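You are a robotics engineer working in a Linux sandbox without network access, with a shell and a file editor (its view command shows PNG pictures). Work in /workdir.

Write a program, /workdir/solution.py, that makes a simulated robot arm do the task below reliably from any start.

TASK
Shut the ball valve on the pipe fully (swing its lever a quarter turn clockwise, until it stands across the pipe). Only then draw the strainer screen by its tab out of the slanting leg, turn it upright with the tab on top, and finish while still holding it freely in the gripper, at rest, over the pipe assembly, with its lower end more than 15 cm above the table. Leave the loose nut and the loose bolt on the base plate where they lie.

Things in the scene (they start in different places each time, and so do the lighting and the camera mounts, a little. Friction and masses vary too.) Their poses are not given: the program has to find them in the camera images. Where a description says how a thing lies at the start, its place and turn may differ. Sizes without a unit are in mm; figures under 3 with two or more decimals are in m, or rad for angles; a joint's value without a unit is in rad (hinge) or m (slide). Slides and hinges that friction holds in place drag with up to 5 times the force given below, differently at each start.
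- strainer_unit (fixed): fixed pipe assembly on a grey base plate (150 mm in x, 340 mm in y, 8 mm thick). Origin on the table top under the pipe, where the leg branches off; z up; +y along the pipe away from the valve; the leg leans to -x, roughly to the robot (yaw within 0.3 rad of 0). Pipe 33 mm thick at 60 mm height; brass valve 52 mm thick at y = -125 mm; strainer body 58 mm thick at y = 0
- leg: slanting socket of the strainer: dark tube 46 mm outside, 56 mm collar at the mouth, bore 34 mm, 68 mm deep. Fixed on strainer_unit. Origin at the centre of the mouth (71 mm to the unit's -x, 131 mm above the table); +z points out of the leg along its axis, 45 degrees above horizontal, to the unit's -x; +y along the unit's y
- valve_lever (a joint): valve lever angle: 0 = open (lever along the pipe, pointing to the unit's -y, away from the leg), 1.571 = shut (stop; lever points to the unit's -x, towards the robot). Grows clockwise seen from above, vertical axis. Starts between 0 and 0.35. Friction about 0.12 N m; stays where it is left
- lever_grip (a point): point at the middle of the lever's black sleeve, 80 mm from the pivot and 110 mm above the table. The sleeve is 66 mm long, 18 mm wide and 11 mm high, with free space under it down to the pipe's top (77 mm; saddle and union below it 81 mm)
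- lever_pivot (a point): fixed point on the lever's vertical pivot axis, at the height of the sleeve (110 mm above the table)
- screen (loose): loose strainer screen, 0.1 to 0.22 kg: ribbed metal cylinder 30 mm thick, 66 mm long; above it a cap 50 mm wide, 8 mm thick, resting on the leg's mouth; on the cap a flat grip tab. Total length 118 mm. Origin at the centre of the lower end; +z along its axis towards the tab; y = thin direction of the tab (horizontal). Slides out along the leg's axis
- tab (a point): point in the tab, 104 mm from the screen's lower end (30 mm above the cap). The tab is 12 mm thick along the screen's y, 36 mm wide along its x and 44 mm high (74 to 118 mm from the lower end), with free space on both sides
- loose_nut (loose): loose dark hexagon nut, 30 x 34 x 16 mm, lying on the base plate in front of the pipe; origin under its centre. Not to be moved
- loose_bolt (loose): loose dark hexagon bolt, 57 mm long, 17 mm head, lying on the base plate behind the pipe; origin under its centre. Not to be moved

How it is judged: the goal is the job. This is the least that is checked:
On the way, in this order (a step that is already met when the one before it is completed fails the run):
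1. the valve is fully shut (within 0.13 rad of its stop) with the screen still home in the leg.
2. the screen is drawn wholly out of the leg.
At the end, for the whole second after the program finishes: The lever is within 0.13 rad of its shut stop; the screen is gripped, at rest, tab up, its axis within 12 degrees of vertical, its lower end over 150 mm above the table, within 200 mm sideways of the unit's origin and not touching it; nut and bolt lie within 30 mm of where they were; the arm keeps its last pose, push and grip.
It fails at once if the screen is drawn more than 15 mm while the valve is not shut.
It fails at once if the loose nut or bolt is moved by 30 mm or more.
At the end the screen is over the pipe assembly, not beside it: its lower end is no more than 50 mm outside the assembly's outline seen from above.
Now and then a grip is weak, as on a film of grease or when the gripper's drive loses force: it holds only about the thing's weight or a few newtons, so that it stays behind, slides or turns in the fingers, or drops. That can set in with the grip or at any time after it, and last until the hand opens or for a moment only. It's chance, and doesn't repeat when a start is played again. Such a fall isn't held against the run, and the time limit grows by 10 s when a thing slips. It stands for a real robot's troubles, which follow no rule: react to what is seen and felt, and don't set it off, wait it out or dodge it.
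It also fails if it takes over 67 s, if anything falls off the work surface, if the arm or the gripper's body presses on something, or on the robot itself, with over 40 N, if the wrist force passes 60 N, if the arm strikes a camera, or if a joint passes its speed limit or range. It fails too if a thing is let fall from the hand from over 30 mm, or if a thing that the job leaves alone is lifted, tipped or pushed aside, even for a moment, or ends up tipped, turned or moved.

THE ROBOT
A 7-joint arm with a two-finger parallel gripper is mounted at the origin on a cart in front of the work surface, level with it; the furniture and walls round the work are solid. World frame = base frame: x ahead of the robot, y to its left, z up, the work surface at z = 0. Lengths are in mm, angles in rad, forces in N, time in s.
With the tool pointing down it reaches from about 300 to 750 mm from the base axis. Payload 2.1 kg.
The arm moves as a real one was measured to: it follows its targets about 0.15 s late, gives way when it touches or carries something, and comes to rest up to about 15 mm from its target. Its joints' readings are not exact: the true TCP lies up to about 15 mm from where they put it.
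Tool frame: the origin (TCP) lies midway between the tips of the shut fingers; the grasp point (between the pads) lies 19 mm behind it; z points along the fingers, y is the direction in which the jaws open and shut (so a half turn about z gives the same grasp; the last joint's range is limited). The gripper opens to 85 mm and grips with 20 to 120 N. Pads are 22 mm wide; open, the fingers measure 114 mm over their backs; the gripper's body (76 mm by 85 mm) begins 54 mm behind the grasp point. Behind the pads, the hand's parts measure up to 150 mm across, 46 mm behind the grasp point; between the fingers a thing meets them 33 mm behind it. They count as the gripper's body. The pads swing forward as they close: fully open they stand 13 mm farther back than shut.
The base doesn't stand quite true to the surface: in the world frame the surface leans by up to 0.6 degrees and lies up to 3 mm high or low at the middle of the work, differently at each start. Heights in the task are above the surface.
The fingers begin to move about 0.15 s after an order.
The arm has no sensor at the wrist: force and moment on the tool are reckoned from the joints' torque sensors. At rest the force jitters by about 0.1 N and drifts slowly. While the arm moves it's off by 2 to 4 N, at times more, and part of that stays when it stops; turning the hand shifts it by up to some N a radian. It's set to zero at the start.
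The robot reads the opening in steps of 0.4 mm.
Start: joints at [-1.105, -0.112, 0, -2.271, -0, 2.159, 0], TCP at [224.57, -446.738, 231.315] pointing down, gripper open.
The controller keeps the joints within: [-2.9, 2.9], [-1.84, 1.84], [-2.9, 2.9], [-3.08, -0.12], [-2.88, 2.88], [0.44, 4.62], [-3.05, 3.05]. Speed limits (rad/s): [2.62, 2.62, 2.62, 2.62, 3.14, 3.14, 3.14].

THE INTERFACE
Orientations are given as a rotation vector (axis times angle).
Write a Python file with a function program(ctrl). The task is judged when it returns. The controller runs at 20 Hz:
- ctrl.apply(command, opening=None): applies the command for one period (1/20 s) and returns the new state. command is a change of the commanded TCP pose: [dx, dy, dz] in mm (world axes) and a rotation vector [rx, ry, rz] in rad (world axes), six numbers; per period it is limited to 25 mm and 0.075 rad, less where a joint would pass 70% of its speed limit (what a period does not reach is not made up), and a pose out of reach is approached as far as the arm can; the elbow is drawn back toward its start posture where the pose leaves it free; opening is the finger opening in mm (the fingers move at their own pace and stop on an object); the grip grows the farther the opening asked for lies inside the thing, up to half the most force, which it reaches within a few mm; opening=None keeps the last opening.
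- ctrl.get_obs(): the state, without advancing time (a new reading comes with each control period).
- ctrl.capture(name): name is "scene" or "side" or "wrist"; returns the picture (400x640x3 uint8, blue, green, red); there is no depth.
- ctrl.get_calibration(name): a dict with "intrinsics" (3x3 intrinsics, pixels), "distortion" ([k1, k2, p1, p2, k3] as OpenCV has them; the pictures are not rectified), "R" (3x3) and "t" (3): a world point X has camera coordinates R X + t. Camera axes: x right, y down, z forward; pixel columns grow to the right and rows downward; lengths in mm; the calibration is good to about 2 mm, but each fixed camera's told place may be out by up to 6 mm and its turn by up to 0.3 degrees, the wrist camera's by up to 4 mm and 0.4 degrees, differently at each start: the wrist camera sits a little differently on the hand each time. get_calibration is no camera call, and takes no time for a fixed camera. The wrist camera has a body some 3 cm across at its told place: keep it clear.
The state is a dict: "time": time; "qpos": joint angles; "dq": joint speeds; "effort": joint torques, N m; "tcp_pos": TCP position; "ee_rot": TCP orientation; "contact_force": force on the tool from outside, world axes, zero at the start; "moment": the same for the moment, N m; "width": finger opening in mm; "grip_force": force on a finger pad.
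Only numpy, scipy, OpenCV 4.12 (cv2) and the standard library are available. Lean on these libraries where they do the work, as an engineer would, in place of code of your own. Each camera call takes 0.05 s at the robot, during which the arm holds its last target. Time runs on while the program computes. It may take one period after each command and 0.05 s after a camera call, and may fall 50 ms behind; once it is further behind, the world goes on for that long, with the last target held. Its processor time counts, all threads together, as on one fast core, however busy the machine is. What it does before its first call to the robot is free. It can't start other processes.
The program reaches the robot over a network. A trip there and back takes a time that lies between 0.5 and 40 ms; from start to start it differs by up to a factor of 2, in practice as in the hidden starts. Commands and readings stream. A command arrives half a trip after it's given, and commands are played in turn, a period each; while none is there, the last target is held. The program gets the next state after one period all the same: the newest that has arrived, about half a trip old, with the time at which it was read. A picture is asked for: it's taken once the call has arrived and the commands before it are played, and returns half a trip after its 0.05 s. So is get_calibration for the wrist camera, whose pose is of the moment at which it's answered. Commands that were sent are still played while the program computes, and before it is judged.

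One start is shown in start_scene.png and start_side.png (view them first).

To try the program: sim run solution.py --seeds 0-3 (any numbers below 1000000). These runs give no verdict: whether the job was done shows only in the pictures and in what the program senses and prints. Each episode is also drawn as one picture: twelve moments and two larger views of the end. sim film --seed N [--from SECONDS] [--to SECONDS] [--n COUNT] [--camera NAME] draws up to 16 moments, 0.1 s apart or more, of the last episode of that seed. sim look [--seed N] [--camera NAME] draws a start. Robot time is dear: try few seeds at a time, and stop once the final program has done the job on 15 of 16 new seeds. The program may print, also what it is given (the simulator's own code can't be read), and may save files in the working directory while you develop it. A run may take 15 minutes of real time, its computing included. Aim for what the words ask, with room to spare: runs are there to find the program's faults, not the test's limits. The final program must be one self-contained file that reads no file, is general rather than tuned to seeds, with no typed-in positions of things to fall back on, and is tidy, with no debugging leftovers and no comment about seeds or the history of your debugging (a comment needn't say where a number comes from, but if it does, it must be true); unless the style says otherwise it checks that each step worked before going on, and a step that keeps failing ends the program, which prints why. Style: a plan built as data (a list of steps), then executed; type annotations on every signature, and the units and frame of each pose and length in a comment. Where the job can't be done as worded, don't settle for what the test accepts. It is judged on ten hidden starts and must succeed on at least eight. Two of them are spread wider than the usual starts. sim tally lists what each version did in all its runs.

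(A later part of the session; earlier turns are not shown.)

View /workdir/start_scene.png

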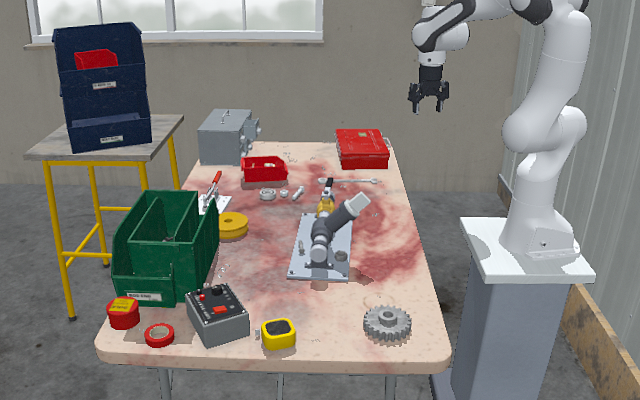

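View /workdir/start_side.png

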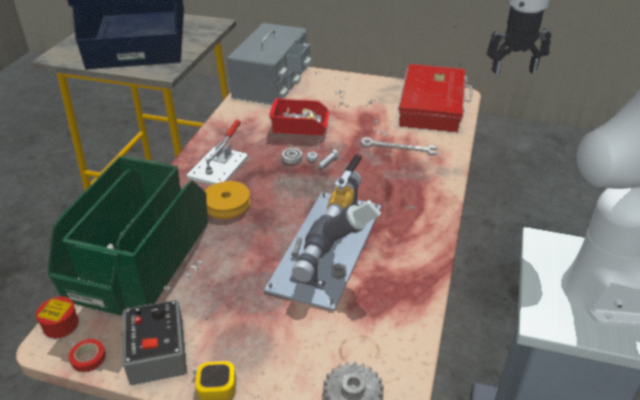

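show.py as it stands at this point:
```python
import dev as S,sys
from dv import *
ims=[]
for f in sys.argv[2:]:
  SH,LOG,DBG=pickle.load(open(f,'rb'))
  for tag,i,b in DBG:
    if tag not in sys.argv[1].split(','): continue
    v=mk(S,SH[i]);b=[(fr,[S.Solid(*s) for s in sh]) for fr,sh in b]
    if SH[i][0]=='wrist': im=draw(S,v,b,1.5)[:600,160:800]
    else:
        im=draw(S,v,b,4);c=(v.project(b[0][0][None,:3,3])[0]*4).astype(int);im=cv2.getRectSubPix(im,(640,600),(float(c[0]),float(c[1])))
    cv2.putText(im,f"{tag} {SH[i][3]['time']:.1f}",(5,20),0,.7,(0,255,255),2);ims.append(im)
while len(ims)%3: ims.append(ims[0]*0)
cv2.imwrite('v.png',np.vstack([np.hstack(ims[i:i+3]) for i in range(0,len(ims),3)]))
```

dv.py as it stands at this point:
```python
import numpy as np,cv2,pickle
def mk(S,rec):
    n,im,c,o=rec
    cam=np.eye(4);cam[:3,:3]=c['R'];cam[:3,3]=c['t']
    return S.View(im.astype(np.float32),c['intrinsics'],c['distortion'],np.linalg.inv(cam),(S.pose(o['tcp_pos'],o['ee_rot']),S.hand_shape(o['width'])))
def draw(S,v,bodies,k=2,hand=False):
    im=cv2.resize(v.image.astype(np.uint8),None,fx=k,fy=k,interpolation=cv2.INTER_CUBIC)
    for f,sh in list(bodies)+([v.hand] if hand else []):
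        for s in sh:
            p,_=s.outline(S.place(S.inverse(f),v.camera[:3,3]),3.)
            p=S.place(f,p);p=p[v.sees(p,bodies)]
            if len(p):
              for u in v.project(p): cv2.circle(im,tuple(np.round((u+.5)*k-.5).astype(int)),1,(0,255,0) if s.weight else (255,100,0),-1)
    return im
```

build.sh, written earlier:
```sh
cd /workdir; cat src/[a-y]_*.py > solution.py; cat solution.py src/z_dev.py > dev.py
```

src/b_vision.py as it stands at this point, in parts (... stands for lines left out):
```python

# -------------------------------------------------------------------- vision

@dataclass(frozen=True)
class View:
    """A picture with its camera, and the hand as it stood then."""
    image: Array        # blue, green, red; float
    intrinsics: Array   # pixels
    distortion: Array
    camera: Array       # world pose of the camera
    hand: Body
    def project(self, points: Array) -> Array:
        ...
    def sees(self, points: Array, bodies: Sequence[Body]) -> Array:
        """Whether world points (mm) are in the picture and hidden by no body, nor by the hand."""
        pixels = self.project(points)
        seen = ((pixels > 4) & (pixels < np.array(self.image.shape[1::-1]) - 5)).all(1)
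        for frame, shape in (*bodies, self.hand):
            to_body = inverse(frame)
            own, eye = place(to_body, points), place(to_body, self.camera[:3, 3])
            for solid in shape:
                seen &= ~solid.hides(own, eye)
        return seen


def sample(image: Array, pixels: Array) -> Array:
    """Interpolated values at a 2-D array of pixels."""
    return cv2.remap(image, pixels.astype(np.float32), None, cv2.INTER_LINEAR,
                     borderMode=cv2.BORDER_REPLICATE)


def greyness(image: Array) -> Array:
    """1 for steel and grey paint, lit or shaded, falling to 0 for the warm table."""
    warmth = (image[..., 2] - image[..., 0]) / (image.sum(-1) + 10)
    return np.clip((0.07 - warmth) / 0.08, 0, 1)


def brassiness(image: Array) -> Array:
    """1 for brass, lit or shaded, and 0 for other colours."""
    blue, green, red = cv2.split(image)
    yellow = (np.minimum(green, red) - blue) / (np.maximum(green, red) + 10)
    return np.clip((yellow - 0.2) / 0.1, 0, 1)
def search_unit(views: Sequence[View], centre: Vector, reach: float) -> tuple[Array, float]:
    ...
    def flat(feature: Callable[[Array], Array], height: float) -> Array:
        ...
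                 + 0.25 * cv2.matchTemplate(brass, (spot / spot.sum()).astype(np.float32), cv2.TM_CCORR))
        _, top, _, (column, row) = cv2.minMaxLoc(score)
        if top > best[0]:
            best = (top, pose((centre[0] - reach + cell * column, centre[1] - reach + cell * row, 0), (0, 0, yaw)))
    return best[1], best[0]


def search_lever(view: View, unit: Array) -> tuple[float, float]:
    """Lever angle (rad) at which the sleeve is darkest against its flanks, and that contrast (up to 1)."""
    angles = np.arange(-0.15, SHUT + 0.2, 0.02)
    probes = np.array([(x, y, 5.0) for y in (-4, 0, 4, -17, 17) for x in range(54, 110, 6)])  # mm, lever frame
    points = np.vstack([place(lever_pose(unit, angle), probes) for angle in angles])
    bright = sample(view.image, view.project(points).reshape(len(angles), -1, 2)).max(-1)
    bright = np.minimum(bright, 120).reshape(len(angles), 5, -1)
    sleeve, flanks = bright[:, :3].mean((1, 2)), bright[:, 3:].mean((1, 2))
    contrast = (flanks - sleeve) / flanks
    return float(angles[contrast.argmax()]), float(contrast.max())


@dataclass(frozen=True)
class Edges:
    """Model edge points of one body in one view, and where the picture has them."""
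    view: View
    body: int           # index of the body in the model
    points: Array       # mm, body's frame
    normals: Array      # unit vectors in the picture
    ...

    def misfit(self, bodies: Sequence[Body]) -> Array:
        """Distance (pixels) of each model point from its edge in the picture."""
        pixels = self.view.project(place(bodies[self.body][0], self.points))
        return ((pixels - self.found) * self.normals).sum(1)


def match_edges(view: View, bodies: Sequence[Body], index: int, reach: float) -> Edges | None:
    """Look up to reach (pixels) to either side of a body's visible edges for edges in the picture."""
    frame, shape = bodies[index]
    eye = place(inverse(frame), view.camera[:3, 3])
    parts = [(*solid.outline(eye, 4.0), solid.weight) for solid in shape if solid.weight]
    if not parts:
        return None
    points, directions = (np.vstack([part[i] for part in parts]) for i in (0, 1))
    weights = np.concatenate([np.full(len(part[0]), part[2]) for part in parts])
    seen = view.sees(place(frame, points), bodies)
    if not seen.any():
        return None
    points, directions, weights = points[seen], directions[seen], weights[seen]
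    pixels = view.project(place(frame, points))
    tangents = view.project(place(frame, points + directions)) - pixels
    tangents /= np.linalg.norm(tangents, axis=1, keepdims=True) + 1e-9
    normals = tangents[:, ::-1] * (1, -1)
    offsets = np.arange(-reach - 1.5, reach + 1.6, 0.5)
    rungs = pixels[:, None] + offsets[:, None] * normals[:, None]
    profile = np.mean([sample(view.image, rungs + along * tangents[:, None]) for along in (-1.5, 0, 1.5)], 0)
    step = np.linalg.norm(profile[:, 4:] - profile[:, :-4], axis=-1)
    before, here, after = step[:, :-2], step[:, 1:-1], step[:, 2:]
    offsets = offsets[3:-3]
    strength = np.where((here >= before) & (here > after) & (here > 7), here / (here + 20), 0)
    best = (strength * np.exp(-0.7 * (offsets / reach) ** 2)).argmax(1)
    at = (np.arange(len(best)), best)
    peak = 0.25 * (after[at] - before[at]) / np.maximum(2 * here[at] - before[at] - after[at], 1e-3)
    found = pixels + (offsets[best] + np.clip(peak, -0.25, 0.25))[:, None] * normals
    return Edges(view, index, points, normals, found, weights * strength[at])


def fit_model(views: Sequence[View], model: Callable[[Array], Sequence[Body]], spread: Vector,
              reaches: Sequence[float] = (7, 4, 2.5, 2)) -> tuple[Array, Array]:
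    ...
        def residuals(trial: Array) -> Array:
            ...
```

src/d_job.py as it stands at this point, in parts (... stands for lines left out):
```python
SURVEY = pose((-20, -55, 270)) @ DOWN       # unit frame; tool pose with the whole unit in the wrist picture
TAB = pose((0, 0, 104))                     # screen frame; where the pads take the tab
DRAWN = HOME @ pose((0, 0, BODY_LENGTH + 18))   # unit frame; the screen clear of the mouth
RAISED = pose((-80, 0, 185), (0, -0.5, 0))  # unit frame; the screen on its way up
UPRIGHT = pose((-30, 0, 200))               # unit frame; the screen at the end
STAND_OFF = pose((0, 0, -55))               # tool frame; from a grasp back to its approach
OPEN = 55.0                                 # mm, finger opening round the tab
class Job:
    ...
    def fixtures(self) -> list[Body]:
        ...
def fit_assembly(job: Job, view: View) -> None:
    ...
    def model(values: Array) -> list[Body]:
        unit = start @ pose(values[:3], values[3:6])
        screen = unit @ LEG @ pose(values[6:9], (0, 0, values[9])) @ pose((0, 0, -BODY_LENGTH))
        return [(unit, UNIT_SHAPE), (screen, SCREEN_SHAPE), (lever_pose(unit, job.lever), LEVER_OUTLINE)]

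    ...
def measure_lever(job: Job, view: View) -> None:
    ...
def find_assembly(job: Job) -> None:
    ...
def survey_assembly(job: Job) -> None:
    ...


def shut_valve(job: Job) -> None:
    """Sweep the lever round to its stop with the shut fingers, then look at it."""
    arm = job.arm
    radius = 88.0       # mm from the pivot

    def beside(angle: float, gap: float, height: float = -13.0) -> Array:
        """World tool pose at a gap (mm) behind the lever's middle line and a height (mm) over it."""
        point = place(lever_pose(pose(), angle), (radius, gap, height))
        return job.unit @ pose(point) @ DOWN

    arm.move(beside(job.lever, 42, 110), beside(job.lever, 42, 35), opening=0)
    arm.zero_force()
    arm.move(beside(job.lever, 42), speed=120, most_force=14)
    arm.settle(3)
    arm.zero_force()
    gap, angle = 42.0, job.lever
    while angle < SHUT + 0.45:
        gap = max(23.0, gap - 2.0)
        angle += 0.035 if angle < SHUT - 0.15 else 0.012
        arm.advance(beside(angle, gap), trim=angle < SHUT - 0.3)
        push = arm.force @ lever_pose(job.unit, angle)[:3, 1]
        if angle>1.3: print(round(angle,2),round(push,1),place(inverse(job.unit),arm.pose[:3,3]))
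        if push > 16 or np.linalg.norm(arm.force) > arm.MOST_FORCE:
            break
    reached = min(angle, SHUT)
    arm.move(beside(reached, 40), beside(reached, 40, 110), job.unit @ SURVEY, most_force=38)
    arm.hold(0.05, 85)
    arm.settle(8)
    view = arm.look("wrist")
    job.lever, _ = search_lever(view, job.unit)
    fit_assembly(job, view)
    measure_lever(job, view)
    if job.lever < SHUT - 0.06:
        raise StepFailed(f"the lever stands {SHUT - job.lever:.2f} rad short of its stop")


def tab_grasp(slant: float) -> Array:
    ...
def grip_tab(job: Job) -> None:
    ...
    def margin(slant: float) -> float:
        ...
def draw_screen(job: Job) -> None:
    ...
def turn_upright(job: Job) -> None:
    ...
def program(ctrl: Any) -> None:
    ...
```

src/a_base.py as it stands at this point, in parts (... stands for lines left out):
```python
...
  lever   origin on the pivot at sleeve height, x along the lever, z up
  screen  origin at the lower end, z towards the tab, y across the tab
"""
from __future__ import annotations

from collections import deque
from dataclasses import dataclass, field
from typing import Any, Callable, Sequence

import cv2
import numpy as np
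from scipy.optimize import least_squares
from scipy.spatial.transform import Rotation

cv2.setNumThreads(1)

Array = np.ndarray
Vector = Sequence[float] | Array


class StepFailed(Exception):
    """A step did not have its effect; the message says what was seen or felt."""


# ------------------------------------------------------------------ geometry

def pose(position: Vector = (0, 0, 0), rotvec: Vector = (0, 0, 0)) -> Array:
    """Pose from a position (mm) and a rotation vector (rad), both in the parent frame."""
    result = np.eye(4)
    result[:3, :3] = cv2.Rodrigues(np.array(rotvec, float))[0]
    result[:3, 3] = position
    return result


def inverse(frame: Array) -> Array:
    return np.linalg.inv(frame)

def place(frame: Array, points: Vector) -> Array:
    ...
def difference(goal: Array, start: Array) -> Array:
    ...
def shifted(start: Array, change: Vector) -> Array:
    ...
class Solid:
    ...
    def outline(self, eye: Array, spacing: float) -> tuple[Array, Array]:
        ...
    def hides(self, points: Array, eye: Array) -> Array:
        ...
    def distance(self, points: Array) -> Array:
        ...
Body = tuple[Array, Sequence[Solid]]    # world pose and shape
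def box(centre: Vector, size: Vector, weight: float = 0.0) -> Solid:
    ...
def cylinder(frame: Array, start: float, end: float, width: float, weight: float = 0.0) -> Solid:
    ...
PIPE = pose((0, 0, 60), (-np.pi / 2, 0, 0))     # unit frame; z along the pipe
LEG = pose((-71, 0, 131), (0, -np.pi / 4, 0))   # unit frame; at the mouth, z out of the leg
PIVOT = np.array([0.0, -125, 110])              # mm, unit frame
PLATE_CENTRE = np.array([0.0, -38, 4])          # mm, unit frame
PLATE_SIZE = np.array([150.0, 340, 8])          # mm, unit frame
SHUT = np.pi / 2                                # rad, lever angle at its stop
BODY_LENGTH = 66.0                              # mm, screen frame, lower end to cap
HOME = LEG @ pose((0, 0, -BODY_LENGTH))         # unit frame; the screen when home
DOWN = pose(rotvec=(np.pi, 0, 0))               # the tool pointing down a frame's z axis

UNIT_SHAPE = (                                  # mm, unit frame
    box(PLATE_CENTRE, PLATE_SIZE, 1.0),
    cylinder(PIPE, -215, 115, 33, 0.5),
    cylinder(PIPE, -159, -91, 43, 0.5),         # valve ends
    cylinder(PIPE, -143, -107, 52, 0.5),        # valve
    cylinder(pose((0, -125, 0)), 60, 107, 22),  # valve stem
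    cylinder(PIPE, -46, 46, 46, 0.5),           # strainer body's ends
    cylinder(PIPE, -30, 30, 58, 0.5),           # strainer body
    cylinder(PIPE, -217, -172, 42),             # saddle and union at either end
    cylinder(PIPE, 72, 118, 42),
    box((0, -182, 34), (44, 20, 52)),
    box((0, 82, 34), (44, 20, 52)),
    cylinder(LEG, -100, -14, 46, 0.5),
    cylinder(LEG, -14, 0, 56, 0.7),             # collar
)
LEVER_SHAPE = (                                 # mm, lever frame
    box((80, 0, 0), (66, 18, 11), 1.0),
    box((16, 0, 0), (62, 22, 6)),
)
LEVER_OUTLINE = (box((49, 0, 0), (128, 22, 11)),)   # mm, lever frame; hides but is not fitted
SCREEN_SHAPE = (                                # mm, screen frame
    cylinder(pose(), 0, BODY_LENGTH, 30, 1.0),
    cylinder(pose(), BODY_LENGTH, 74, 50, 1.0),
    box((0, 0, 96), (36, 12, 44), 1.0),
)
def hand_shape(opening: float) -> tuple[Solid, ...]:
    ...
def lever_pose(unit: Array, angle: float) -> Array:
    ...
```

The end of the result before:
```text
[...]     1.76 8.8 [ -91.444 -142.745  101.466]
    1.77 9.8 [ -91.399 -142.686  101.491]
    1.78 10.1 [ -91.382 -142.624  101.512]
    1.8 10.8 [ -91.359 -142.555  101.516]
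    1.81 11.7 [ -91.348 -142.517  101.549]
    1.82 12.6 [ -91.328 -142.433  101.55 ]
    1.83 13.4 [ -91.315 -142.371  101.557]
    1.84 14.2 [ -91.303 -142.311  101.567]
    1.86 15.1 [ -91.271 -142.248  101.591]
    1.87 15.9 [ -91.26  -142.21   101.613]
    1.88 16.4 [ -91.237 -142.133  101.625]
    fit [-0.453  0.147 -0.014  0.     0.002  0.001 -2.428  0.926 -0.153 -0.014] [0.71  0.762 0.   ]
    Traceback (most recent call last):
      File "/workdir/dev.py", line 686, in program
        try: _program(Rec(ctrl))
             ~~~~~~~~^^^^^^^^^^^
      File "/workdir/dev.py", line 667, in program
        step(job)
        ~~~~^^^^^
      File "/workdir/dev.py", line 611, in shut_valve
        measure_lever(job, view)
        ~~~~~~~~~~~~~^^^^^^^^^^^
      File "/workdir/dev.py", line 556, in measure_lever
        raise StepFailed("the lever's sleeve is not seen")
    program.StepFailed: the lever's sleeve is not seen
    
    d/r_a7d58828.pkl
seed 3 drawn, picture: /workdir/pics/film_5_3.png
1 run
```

```bash
cd /workdir; python3 show.py fit,lever d/r_a7d58828.pkl
```

View /workdir/v.png

View /workdir/pics/film_5_3.png

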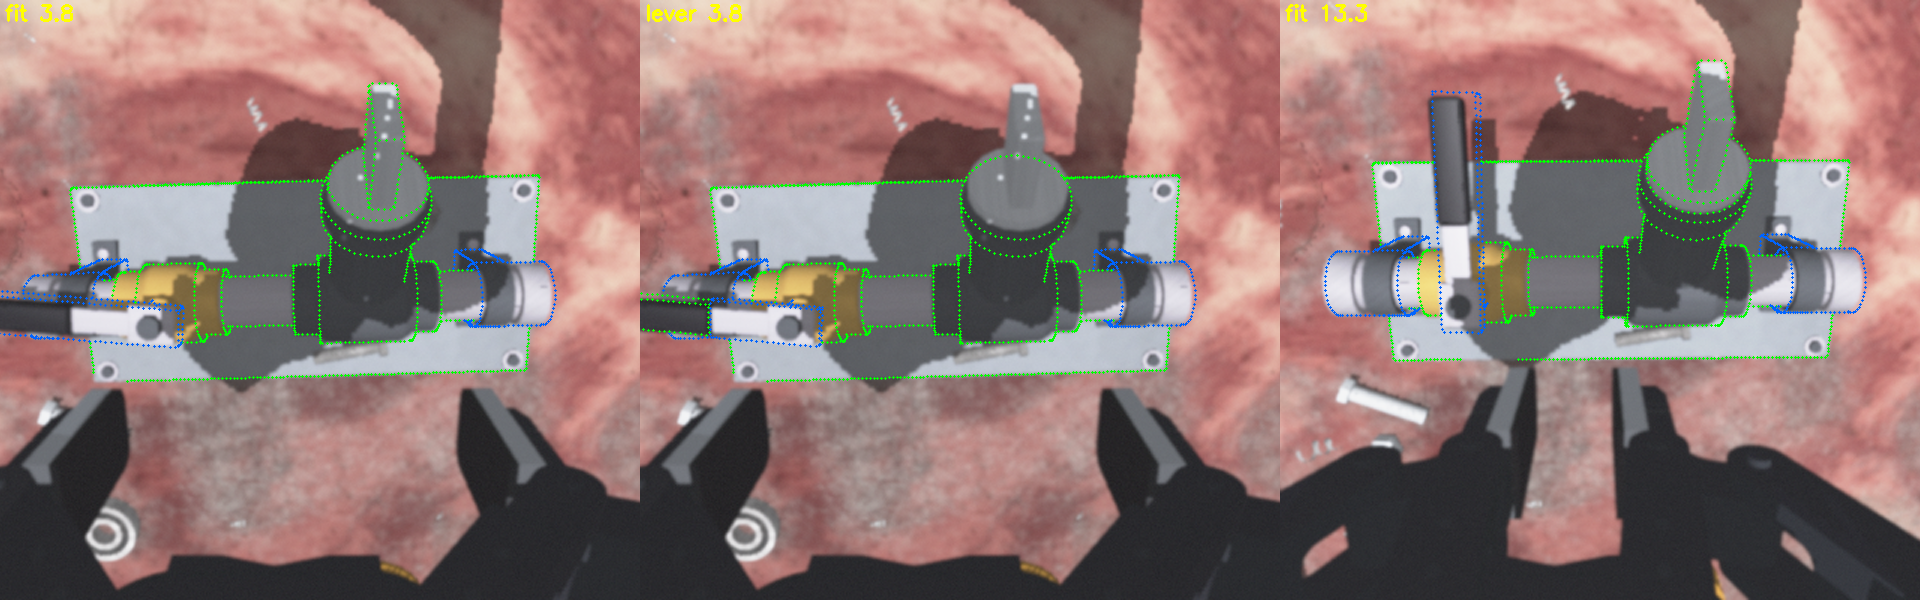

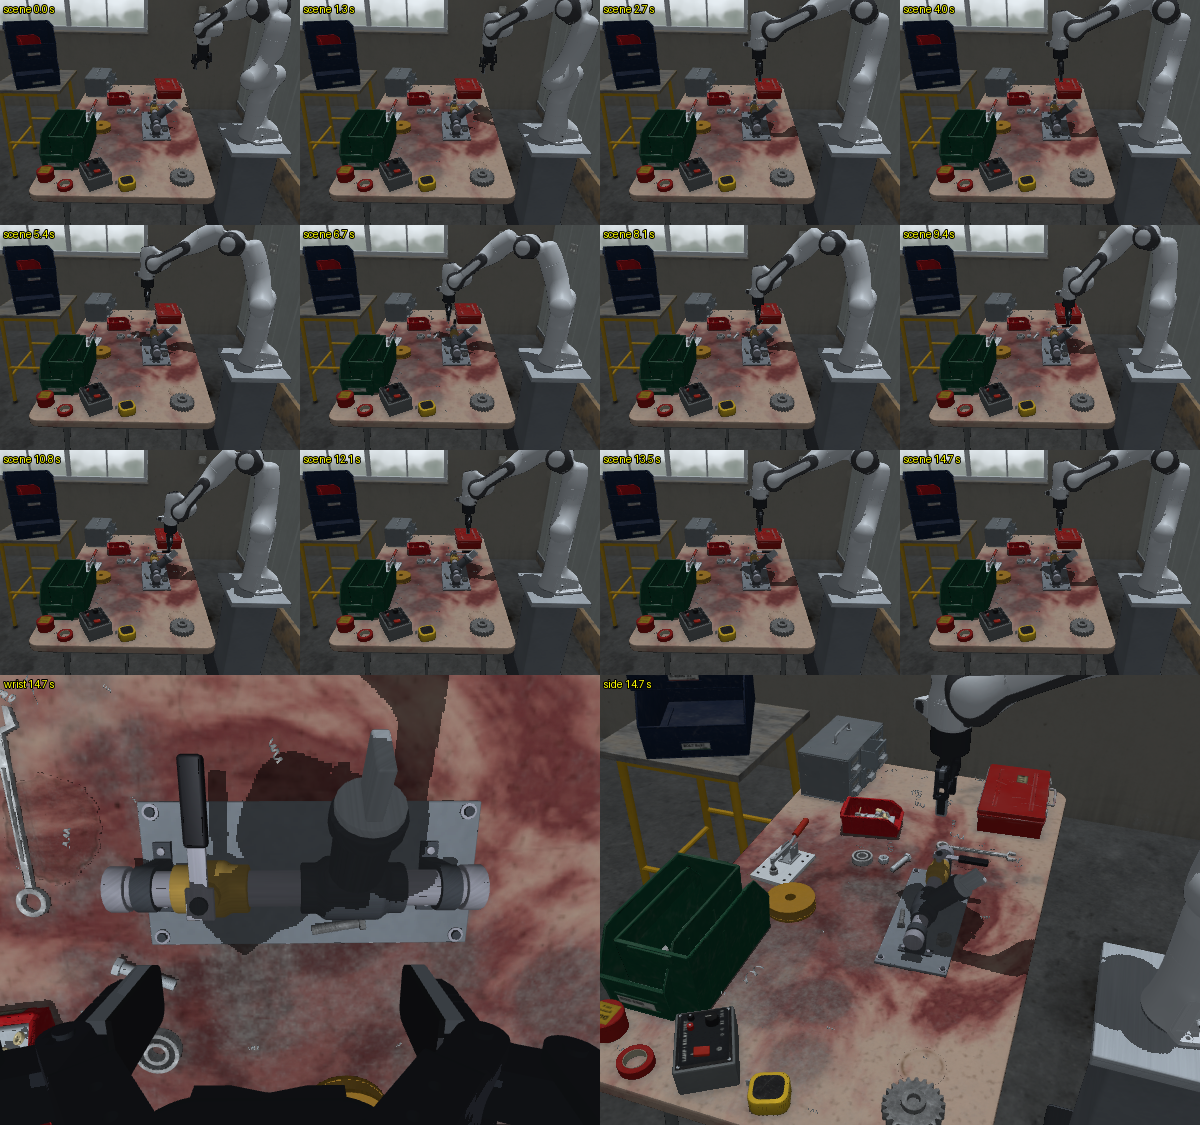

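```bash
cd /workdir; python3 - <<'E'
s=open('src/b_vision.py').read()
a=s.index('def search_lever');b=s.index('@dataclass(frozen=True)\nclass Edges')
s=s[:a]+'''def search_lever(view: View, unit: Array) -> tuple[float, float]:
    """Lever angle (rad) at which a dark colourless strip stands out from both flanks, and a score up to 1."""
    angles = np.arange(-0.1, SHUT + 0.15, 0.02)
    probes = np.array([(x, y, 2.0) for y in (-14, -6, 0, 6, 14) for x in range(52, 110, 4)])  # mm, lever frame
    points = np.vstack([place(lever_pose(unit, angle), probes) for angle in angles])
    colours = sample(view.image, view.project(points).reshape(len(angles), -1, 2)).reshape(len(angles), 5, -1, 3)
    steps = np.linalg.norm(colours[:, (0, 4)] - colours[:, (1, 3)], axis=-1)
    inside = colours[:, 1:4]
    black = np.clip(2 - np.ptp(inside, axis=-1) / 12, 0, 1) * np.clip((190 - inside.max(-1)) / 130, 0, 1)
    scores = (steps / (steps + 25)).mean(2).min(1) * black.mean((1, 2))
    return float(angles[scores.argmax()]), float(scores.max())


'''+s[b:]
open('src/b_vision.py','w').write(s)
s=open('src/d_job.py').read()
s=s.replace("height: float = -13.0","height: float = -15.0").replace("        if angle>1.3: print(round(angle,2),round(push,1),place(inverse(job.unit),arm.pose[:3,3]))\n","")
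s=s.replace("    reached = min(angle, SHUT)\n","    reached = min(angle, SHUT)\n    print('push',round(angle,2),round(push,1),place(inverse(job.unit),arm.pose[:3,3]))\n")
s=s.replace("job.unit @ SURVEY, most_force=38)\n    arm.hold(0.05, 85)","job.unit @ SURVEY, most_force=38)")
s=s.replace("unit @ LEG @ pose(values[6:9], (0, 0, values[9])) @ pose((0, 0, -BODY_LENGTH))","unit @ HOME @ pose(values[6:9], (0, 0, values[9]))")
open('src/d_job.py','w').write(s)
s=open('src/a_base.py').read()
s=s.replace("HOME = LEG @ pose((0, 0, -BODY_LENGTH))         # unit frame; the screen when home","HOME = LEG @ pose((-2, 0, -BODY_LENGTH))        # unit frame; the screen at home, lying on the bore's floor")
open('src/a_base.py','w').write(s)
E
sh build.sh; cat > t2.py <<'E'
import dev as S,sys,glob
from dv import *
for f in glob.glob('d/r_*'):
  SH,LOG,DBG=pickle.load(open(f,'rb'))
  for tag,i,b in DBG:
    if tag=='fit': print(S.search_lever(mk(S,SH[i]),b[0][0]))
E
python3 t2.py; sim run dev.py --seeds 2-3
```

```text
(0.12000000000000002, 0.7856720089912415)
(1.5800000000000003, 0.5369467735290527)
seed 2: ran (18.72 s, 0.51 s of it while the program computed)
  peaks (forces smoothed over 0.04 s; joint_speed as a share of its limit): {'wrist_N': 21.14, 'joint_speed': 0.59}
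  printed:
    coarse [680.   140.     0.     0.     0.    -0.24] 0.5728409290313721
    find_assembly 0.1417 [-1.105 -0.108 -0.    -2.27  -0.     2.159  0.   ]
    fit [-1.203 -2.728  0.69   0.015 -0.025  0.006  0.101  0.279 -0.195  0.   ] [0.687 0.752 0.   ]
    lever 0.32000000000000006 0.7291936278343201 0.33332230736697627 [0.433]
    survey_assembly 4.8583 [-0.055  0.325  0.227 -1.606 -0.077  1.907  0.438]
    push 1.91 16.5 [ -93.355 -146.127   96.874]
    fit [-1.954 -0.865  2.279  0.002  0.003 -0.002  0.097  0.305 -0.631 -0.005] [0.715 0.729 0.   ]
    lever 1.5800000000000003 0.8444012403488159 1.561953809521594 [0.5]
    shut_valve 14.6417 [ 0.051  0.36   0.055 -1.557 -0.011  1.928  0.344]
    [(0.35, np.float64(0.31)), (0.5, np.float64(-0.18)), (0.2, np.float64(0.57)), (0.65, np.float64(-0.04)), (0, np.float64(0.58))]
    fit [ 0.163  3.792  2.354  0.02  -0.006  0.009  0.039  0.37   0.022 -0.287] [0.375 0.295 0.   ]
    Traceback (most recent call last):
      File "/workdir/dev.py", line 686, in program
        try: _program(Rec(ctrl))
             ~~~~~~~~^^^^^^^^^^^
      File "/workdir/dev.py", line 667, in program
        step(job)
        ~~~~^^^^^
      File "/workdir/dev.py", line 632, in grip_tab
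        fit_assembly(job, arm.look("wrist"))
        ~~~~~~~~~~~~^^^^^^^^^^^^^^^^^^^^^^^^
      File "/workdir/dev.py", line 550, in fit_assembly
        raise StepFailed(f"the assembly does not match the picture (edges fit {shares[0]:.0%}, screen {shares[1]:.0%})")
    program.StepFailed: the assembly does not match the picture (edges fit 37%, screen 29%)
    
    d/r_c957e06f.pkl
seed 3: ran (27.22 s, 0.48 s of it while the program computed)
  peaks (forces smoothed over 0.04 s; joint_speed as a share of its limit): {'wrist_N': 21.88, 'joint_speed': 0.58}
  printed:
    coarse [528.   -68.     0.     0.     0.     0.04] 0.6821072101593018
    find_assembly 0.1333 [-1.105 -0.108  0.    -2.27  -0.     2.159 -0.   ]
    fit [-1.316  0.057  0.482 -0.003 -0.022  0.026 -0.581  0.755 -0.442  0.01 ] [0.7   0.762 0.   ]
    lever 0.12000000000000002 0.7840720415115356 0.11598742113909169 [0.559]
    survey_assembly 3.8167 [-0.434 -0.078  0.191 -2.123  0.016  2.032 -0.291]
    push 1.89 16.4 [ -91.249 -142.083   99.648]
    fit [-0.408  0.168 -0.235 -0.     0.001  0.001 -0.713  0.958 -0.124 -0.015] [0.715 0.738 0.   ]
    lever 1.5800000000000003 0.5284634232521057 1.5721432745608805 [0.754]
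    shut_valve 13.375 [-0.373 -0.067  0.102 -2.123  0.017  2.073 -0.341]
    [(0.35, np.float64(-0.02)), (0.5, np.float64(0.13)), (0.2, np.float64(-0.1)), (0.65, np.float64(0.25)), (0, np.float64(-0.15))]
    fit [ 0.61   5.159  3.432  0.001 -0.003  0.004  0.92   0.431 -0.475 -0.019] [0.728 0.674 0.   ]
    pre [-0.581  0.529 -0.349  0.004  0.005 -0.003] 18.5417
    grip 11.219999999999999 60.18630623817444 [ 0.817  0.111 -0.399] [-0.084 -0.571 -0.437  0.001  0.006 -0.   ]
    grip_tab 19.6583 [-0.207 -0.207  0.003 -2.7    0.109  2.647 -0.354]
    draw 11.219999999999999 59.99606251716614 [-1.666 -0.858 -2.505] [ 2.371 -1.802 -3.855 -0.009  0.013  0.013]
    draw 11.219999999999999 59.995375871658325 [-1.301  1.105 -1.9  ] [ 4.969 -1.53  -2.966  0.001  0.003  0.004]
    draw_screen 22.725 [-0.228 -0.565 -0.034 -2.825  0.062  2.416 -0.354]
    end 11.219999999999999 60.10681986808777 [-1.435  0.979 -1.913] [1.798 1.022 0.216 0.01  0.004 0.002]
    turn_upright 25.9083 [-0.128  0.353  0.035 -1.509 -0.123  1.255 -0.161]
    d/r_a7d5882e.pkl
seed 2 drawn, picture: /workdir/pics/film_7_2.png
seed 3 drawn, picture: /workdir/pics/film_7_3.png
2 run
```

```bash
cd /workdir; python3 show.py held d/r_a7d5882e.pkl; cp v.png v2.png;  python3 show.py fit d/r_c957e06f.pkl d/r_a7d5882e.pkl
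```

View /workdir/v.png

View /workdir/v2.png

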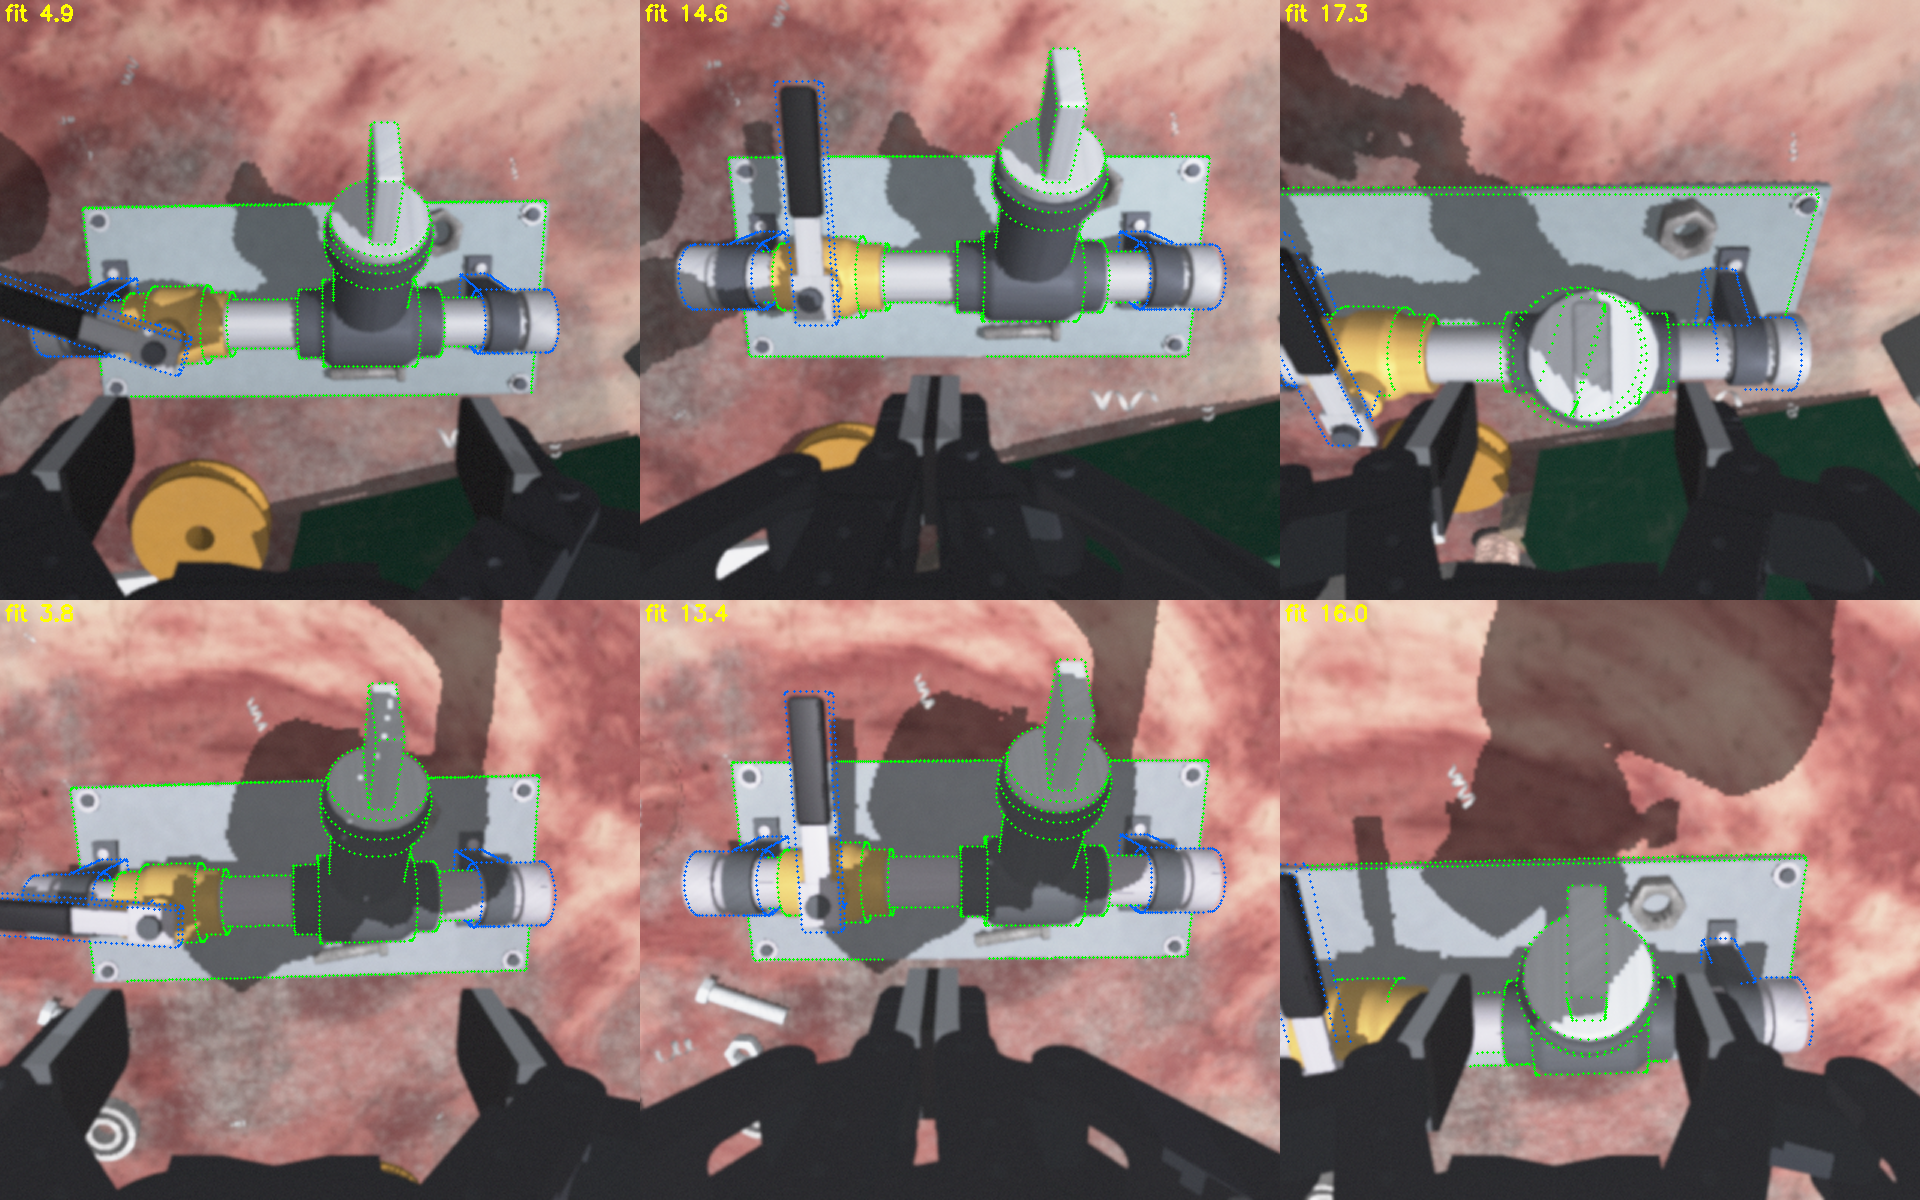

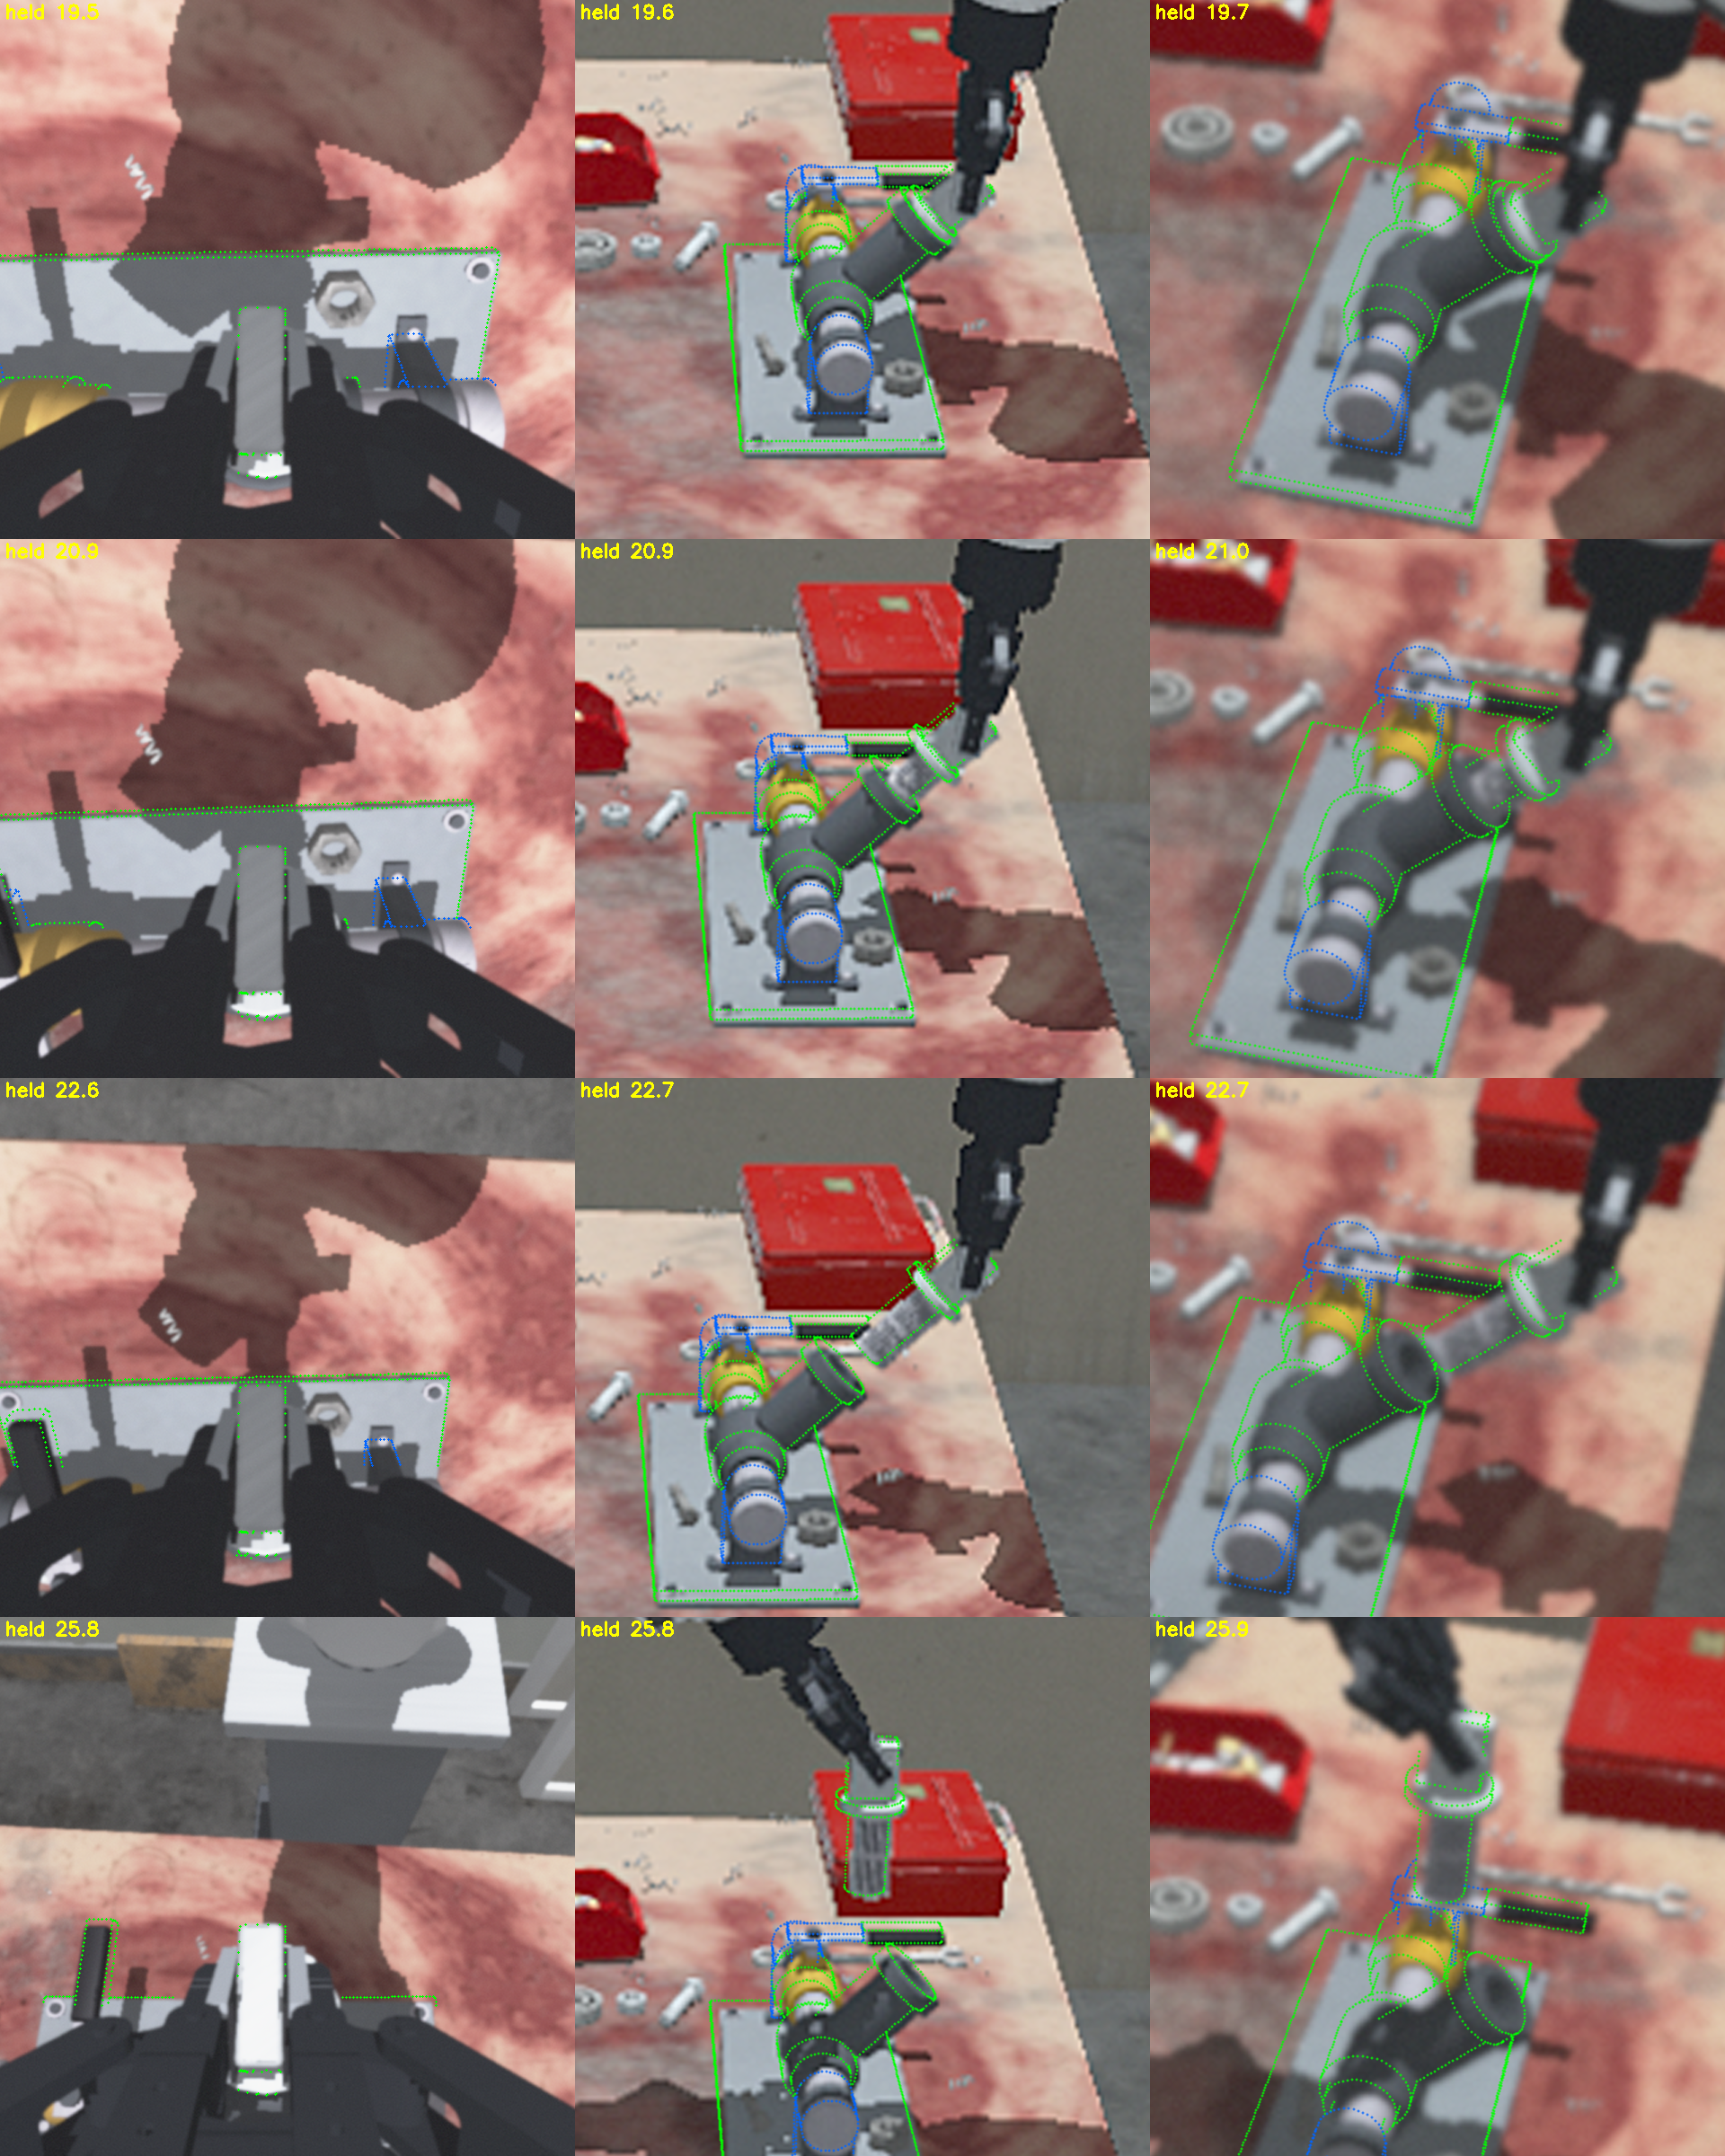

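```bash
cd /workdir; python3 - <<'E'
s=open('src/a_base.py').read()
s=s.replace("from typing import Any","from functools import cached_property\nfrom typing import Any")
s=s.replace('''class StepFailed(Exception):
    """A step did not have its effect; the message says what was seen or felt."""
''','''class StepFailed(Exception):
    """A step did not have its effect; the message says what was seen or felt."""


class ScreenLost(StepFailed):
    """The screen is not in the hand."""


class ScreenSlipping(StepFailed):
    """The screen is out of the leg and in the hand, but not held fast."""
''')
open('src/a_base.py','w').write(s)

s=open('src/b_vision.py').read()
s=s.replace('''        return seen


def sample''','''        return seen

    @cached_property
    def structure(self) -> Array:
        """Products of the colour gradients at each pixel: xx - yy and 2 xy."""
        dx, dy = (cv2.Sobel(self.image, cv2.CV_32F, *order, scale=1 / 8) for order in ((1, 0), (0, 1)))
        add = np.ones((1, 3))
        return cv2.GaussianBlur(cv2.merge([cv2.transform(dx * dx - dy * dy, add),
                                           cv2.transform(2 * dx * dy, add)]), (3, 3), 0.7)

    def support(self, points: Array, directions: Array) -> Array:
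        """How clear (0 to 1) an edge runs through each world point (mm) in its direction; arrays of rows."""
        pixels = self.project(points.reshape(-1, 3))
        u, v = (self.project((points + directions).reshape(-1, 3)) - pixels).T
        along, mixed = sample(self.structure, pixels.reshape(*points.shape[:2], 2)).reshape(-1, 2).T
        slope = np.sqrt(np.maximum((along * (v * v - u * u) - mixed * 2 * u * v) / (u * u + v * v + 1e-9), 0))
        return (slope / (slope + 8)).reshape(points.shape[:2])


def sample''')
a=s.index('def match_edges');b=s.index('    pixels = view.project(place(frame, points))\n    tangents')
s=s[:a]+'''def match_edges(view: View, bodies: Sequence[Body], index: int, reach: float) -> Edges | None:
    """Look up to reach (pixels) to either side of a body's visible edges for edges in the picture."""
    frame = bodies[index][0]
    points, directions, weights = visible_edges(view, bodies, index, 4.0)
    if not len(points):
        return None
'''+s[b:]
s=s.replace('''@dataclass(frozen=True)
class Edges:''','''def visible_edges(view: View, bodies: Sequence[Body], index: int, spacing: float) -> tuple[Array, Array, Array]:
    """A body's edge points in sight (mm, its own frame; spacing in mm), their directions and weights."""
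    frame, shape = bodies[index]
    eye = place(inverse(frame), view.camera[:3, 3])
    rows = [np.zeros((0, 7))]
    for solid in shape:
        if solid.weight:
            points, directions = solid.outline(eye, spacing)
            rows.append(np.c_[points, directions, np.full(len(points), solid.weight)])
    table = np.vstack(rows)
    if len(table):
        table = table[view.sees(place(frame, table[:, :3]), bodies)]
    return table[:, :3], table[:, 3:6], table[:, 6]


def score_poses(views: Sequence[View], bodies: Sequence[Body], candidates: Sequence[Array]) -> Array:
    """Edge support (0 to 1) for the first body at each of some world poses near its own."""
    frames, total, weight = np.array(candidates), np.zeros(len(candidates)), 1.0
    turns = frames[:, :3, :3].transpose(0, 2, 1)
    for view in views:
        points, directions, weights = visible_edges(view, bodies, 0, 7.0)
        if len(points):
            total += view.support(points @ turns + frames[:, None, :3, 3], directions @ turns) @ weights
            weight += weights.sum()
    return total / weight


@dataclass(frozen=True)
class Edges:''')
open('src/b_vision.py','w').write(s)
E
sh build.sh; cat > t3.py <<'E'
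import dev as S,sys,glob,time,dataclasses
from dv import *
from dev import *
SH,LOG,DBG=pickle.load(open('d/r_c957e06f.pkl','rb'))
fits=[d for d in DBG if d[0]=='fit']
U=fits[1][2][0][0];v=mk(S,SH[fits[2][1]])
sh=[(x,y) for x in np.arange(-15,15.1,1.5) for y in np.arange(-15,15.1,1.5)]
t=time.time()
both=UNIT_SHAPE+tuple(dataclasses.replace(s,frame=HOME@s.frame) for s in SCREEN_SHAPE)
sc=score_poses([v],[(U,both)],[shifted(U,np.r_[v.camera[:3,:2]@s,0,0,0]) for s in sh]);print(time.time()-t)
for i in np.argsort(-sc)[:8]: print(sh[i],sc[i])
print(np.median(sc))
SH,LOG,DBG=pickle.load(open('d/r_a7d5882e.pkl','rb'))
H=[d for d in DBG if d[0]=='held']
off={}
for k in range(0,12,3):
    vs=[mk(S,SH[H[k+j][1]]) for j in (1,2)];scr=H[k+1][2][0][0];U=H[k+1][2][1][0]
    if k==0:
      for j,v in enumerate(vs):
        t=time.time()
        sc=score_poses([v],[(U,both)],[shifted(U,np.r_[v.camera[:3,:2]@s*1.6,0,0,0]) for s in sh]);U1=shifted(U,np.r_[v.camera[:3,:2]@sh[sc.argmax()]*1.6,0,0,0])
        x,q=fit_model([v],lambda x:[(U1@pose(x[:3],x[3:]),both)],(5,5,5,.015,.015,.015),(3,2));print(sh[sc.argmax()],sc.max(),x,q,time.time()-t)
        off[j]=U@inverse(U1@pose(x[:3],x[3:]))
    vs=[dataclasses.replace(v,camera=off[j]@v.camera) for j,v in enumerate(vs)]
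    t=time.time()
    P=[(x,z,a) for x in np.arange(-12,13,4) for z in np.arange(-32,9,4) for a in np.arange(-.98,1,.07)]
    C=[scr@TAB@pose((x,0,z),(0,a,0))@inverse(TAB) for x,z,a in P]
    sc=score_poses(vs,[(scr,SCREEN_SHAPE),(U,UNIT_SHAPE)],C)
    print([(np.round(P[i],2),round(sc[i],2)) for i in np.argsort(-sc)[:4]],np.median(sc),time.time()-t)
    c=C[sc.argmax()]
    x,q=fit_model(vs,lambda x:[(c@TAB@pose(x[:3],(x[3],x[4],0))@inverse(TAB),SCREEN_SHAPE),(U,UNIT_SHAPE)],(4,4,4,.03,.1),(2.5,2));print(x,q,time.time()-t)
E
python3 t3.py
```

```text
0.03645801544189453
(np.float64(7.5), np.float64(1.5)) 0.5205598044747541
(np.float64(7.5), np.float64(3.0)) 0.50897986106557
(np.float64(7.5), np.float64(0.0)) 0.49669541665808875
(np.float64(6.0), np.float64(1.5)) 0.4874801274828314
(np.float64(9.0), np.float64(1.5)) 0.4850320348436292
(np.float64(6.0), np.float64(0.0)) 0.47370478904009056
(np.float64(9.0), np.float64(3.0)) 0.4679902001498582
(np.float64(6.0), np.float64(3.0)) 0.46694546499344247
0.19552459972484018
(np.float64(3.0), np.float64(4.5)) 0.7187592499476813 [-0.806  2.3    1.882 -0.006  0.017 -0.017] [0.895] 0.07565617561340332
(np.float64(6.0), np.float64(3.0)) 0.612402469168564 [ 1.262 -2.291 -0.353  0.014  0.01  -0.022] [0.781] 0.06281566619873047
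[(array([ 0.  , -4.  , -0.07]), np.float64(0.58)), (array([ 0., -4.,  0.]), np.float64(0.58)), (array([4., 0., 0.]), np.float64(0.57)), (array([ 4.  , -4.  ,  0.07]), np.float64(0.56))] 0.31089696575209846 0.06575536727905273
[ 1.509  1.961 -1.003 -0.01   0.119] [0.723 0.857] 0.14240336418151855
[(array([ 0., -4.,  0.]), np.float64(0.56)), (array([4., 0., 0.]), np.float64(0.55)), (array([0., 0., 0.]), np.float64(0.55)), (array([4.  , 0.  , 0.07]), np.float64(0.55))] 0.29430346327769347 0.07769894599914551
[ 1.744  0.315 -0.146 -0.098  0.063] [0.655 0.858] 0.14543700218200684
[(array([0., 0., 0.]), np.float64(0.61)), (array([ 0., -4.,  0.]), np.float64(0.6)), (array([-4.  ,  0.  , -0.07]), np.float64(0.59)), (array([0., 4., 0.]), np.float64(0.59))] 0.29918298592860426 0.09093976020812988
[ 0.644  0.613  0.493  0.081 -0.033] [0.844 0.854] 0.16122961044311523
[(array([0., 4., 0.]), np.float64(0.67)), (array([0., 0., 0.]), np.float64(0.65)), (array([ 0.  ,  0.  , -0.07]), np.float64(0.62)), (array([-4.  ,  4.  , -0.07]), np.float64(0.61))] 0.3049053433356013 0.08303666114807129
[ 0.459  4.52   2.701  0.052 -0.   ] [0.906 0.858] 0.16974306106567383
```

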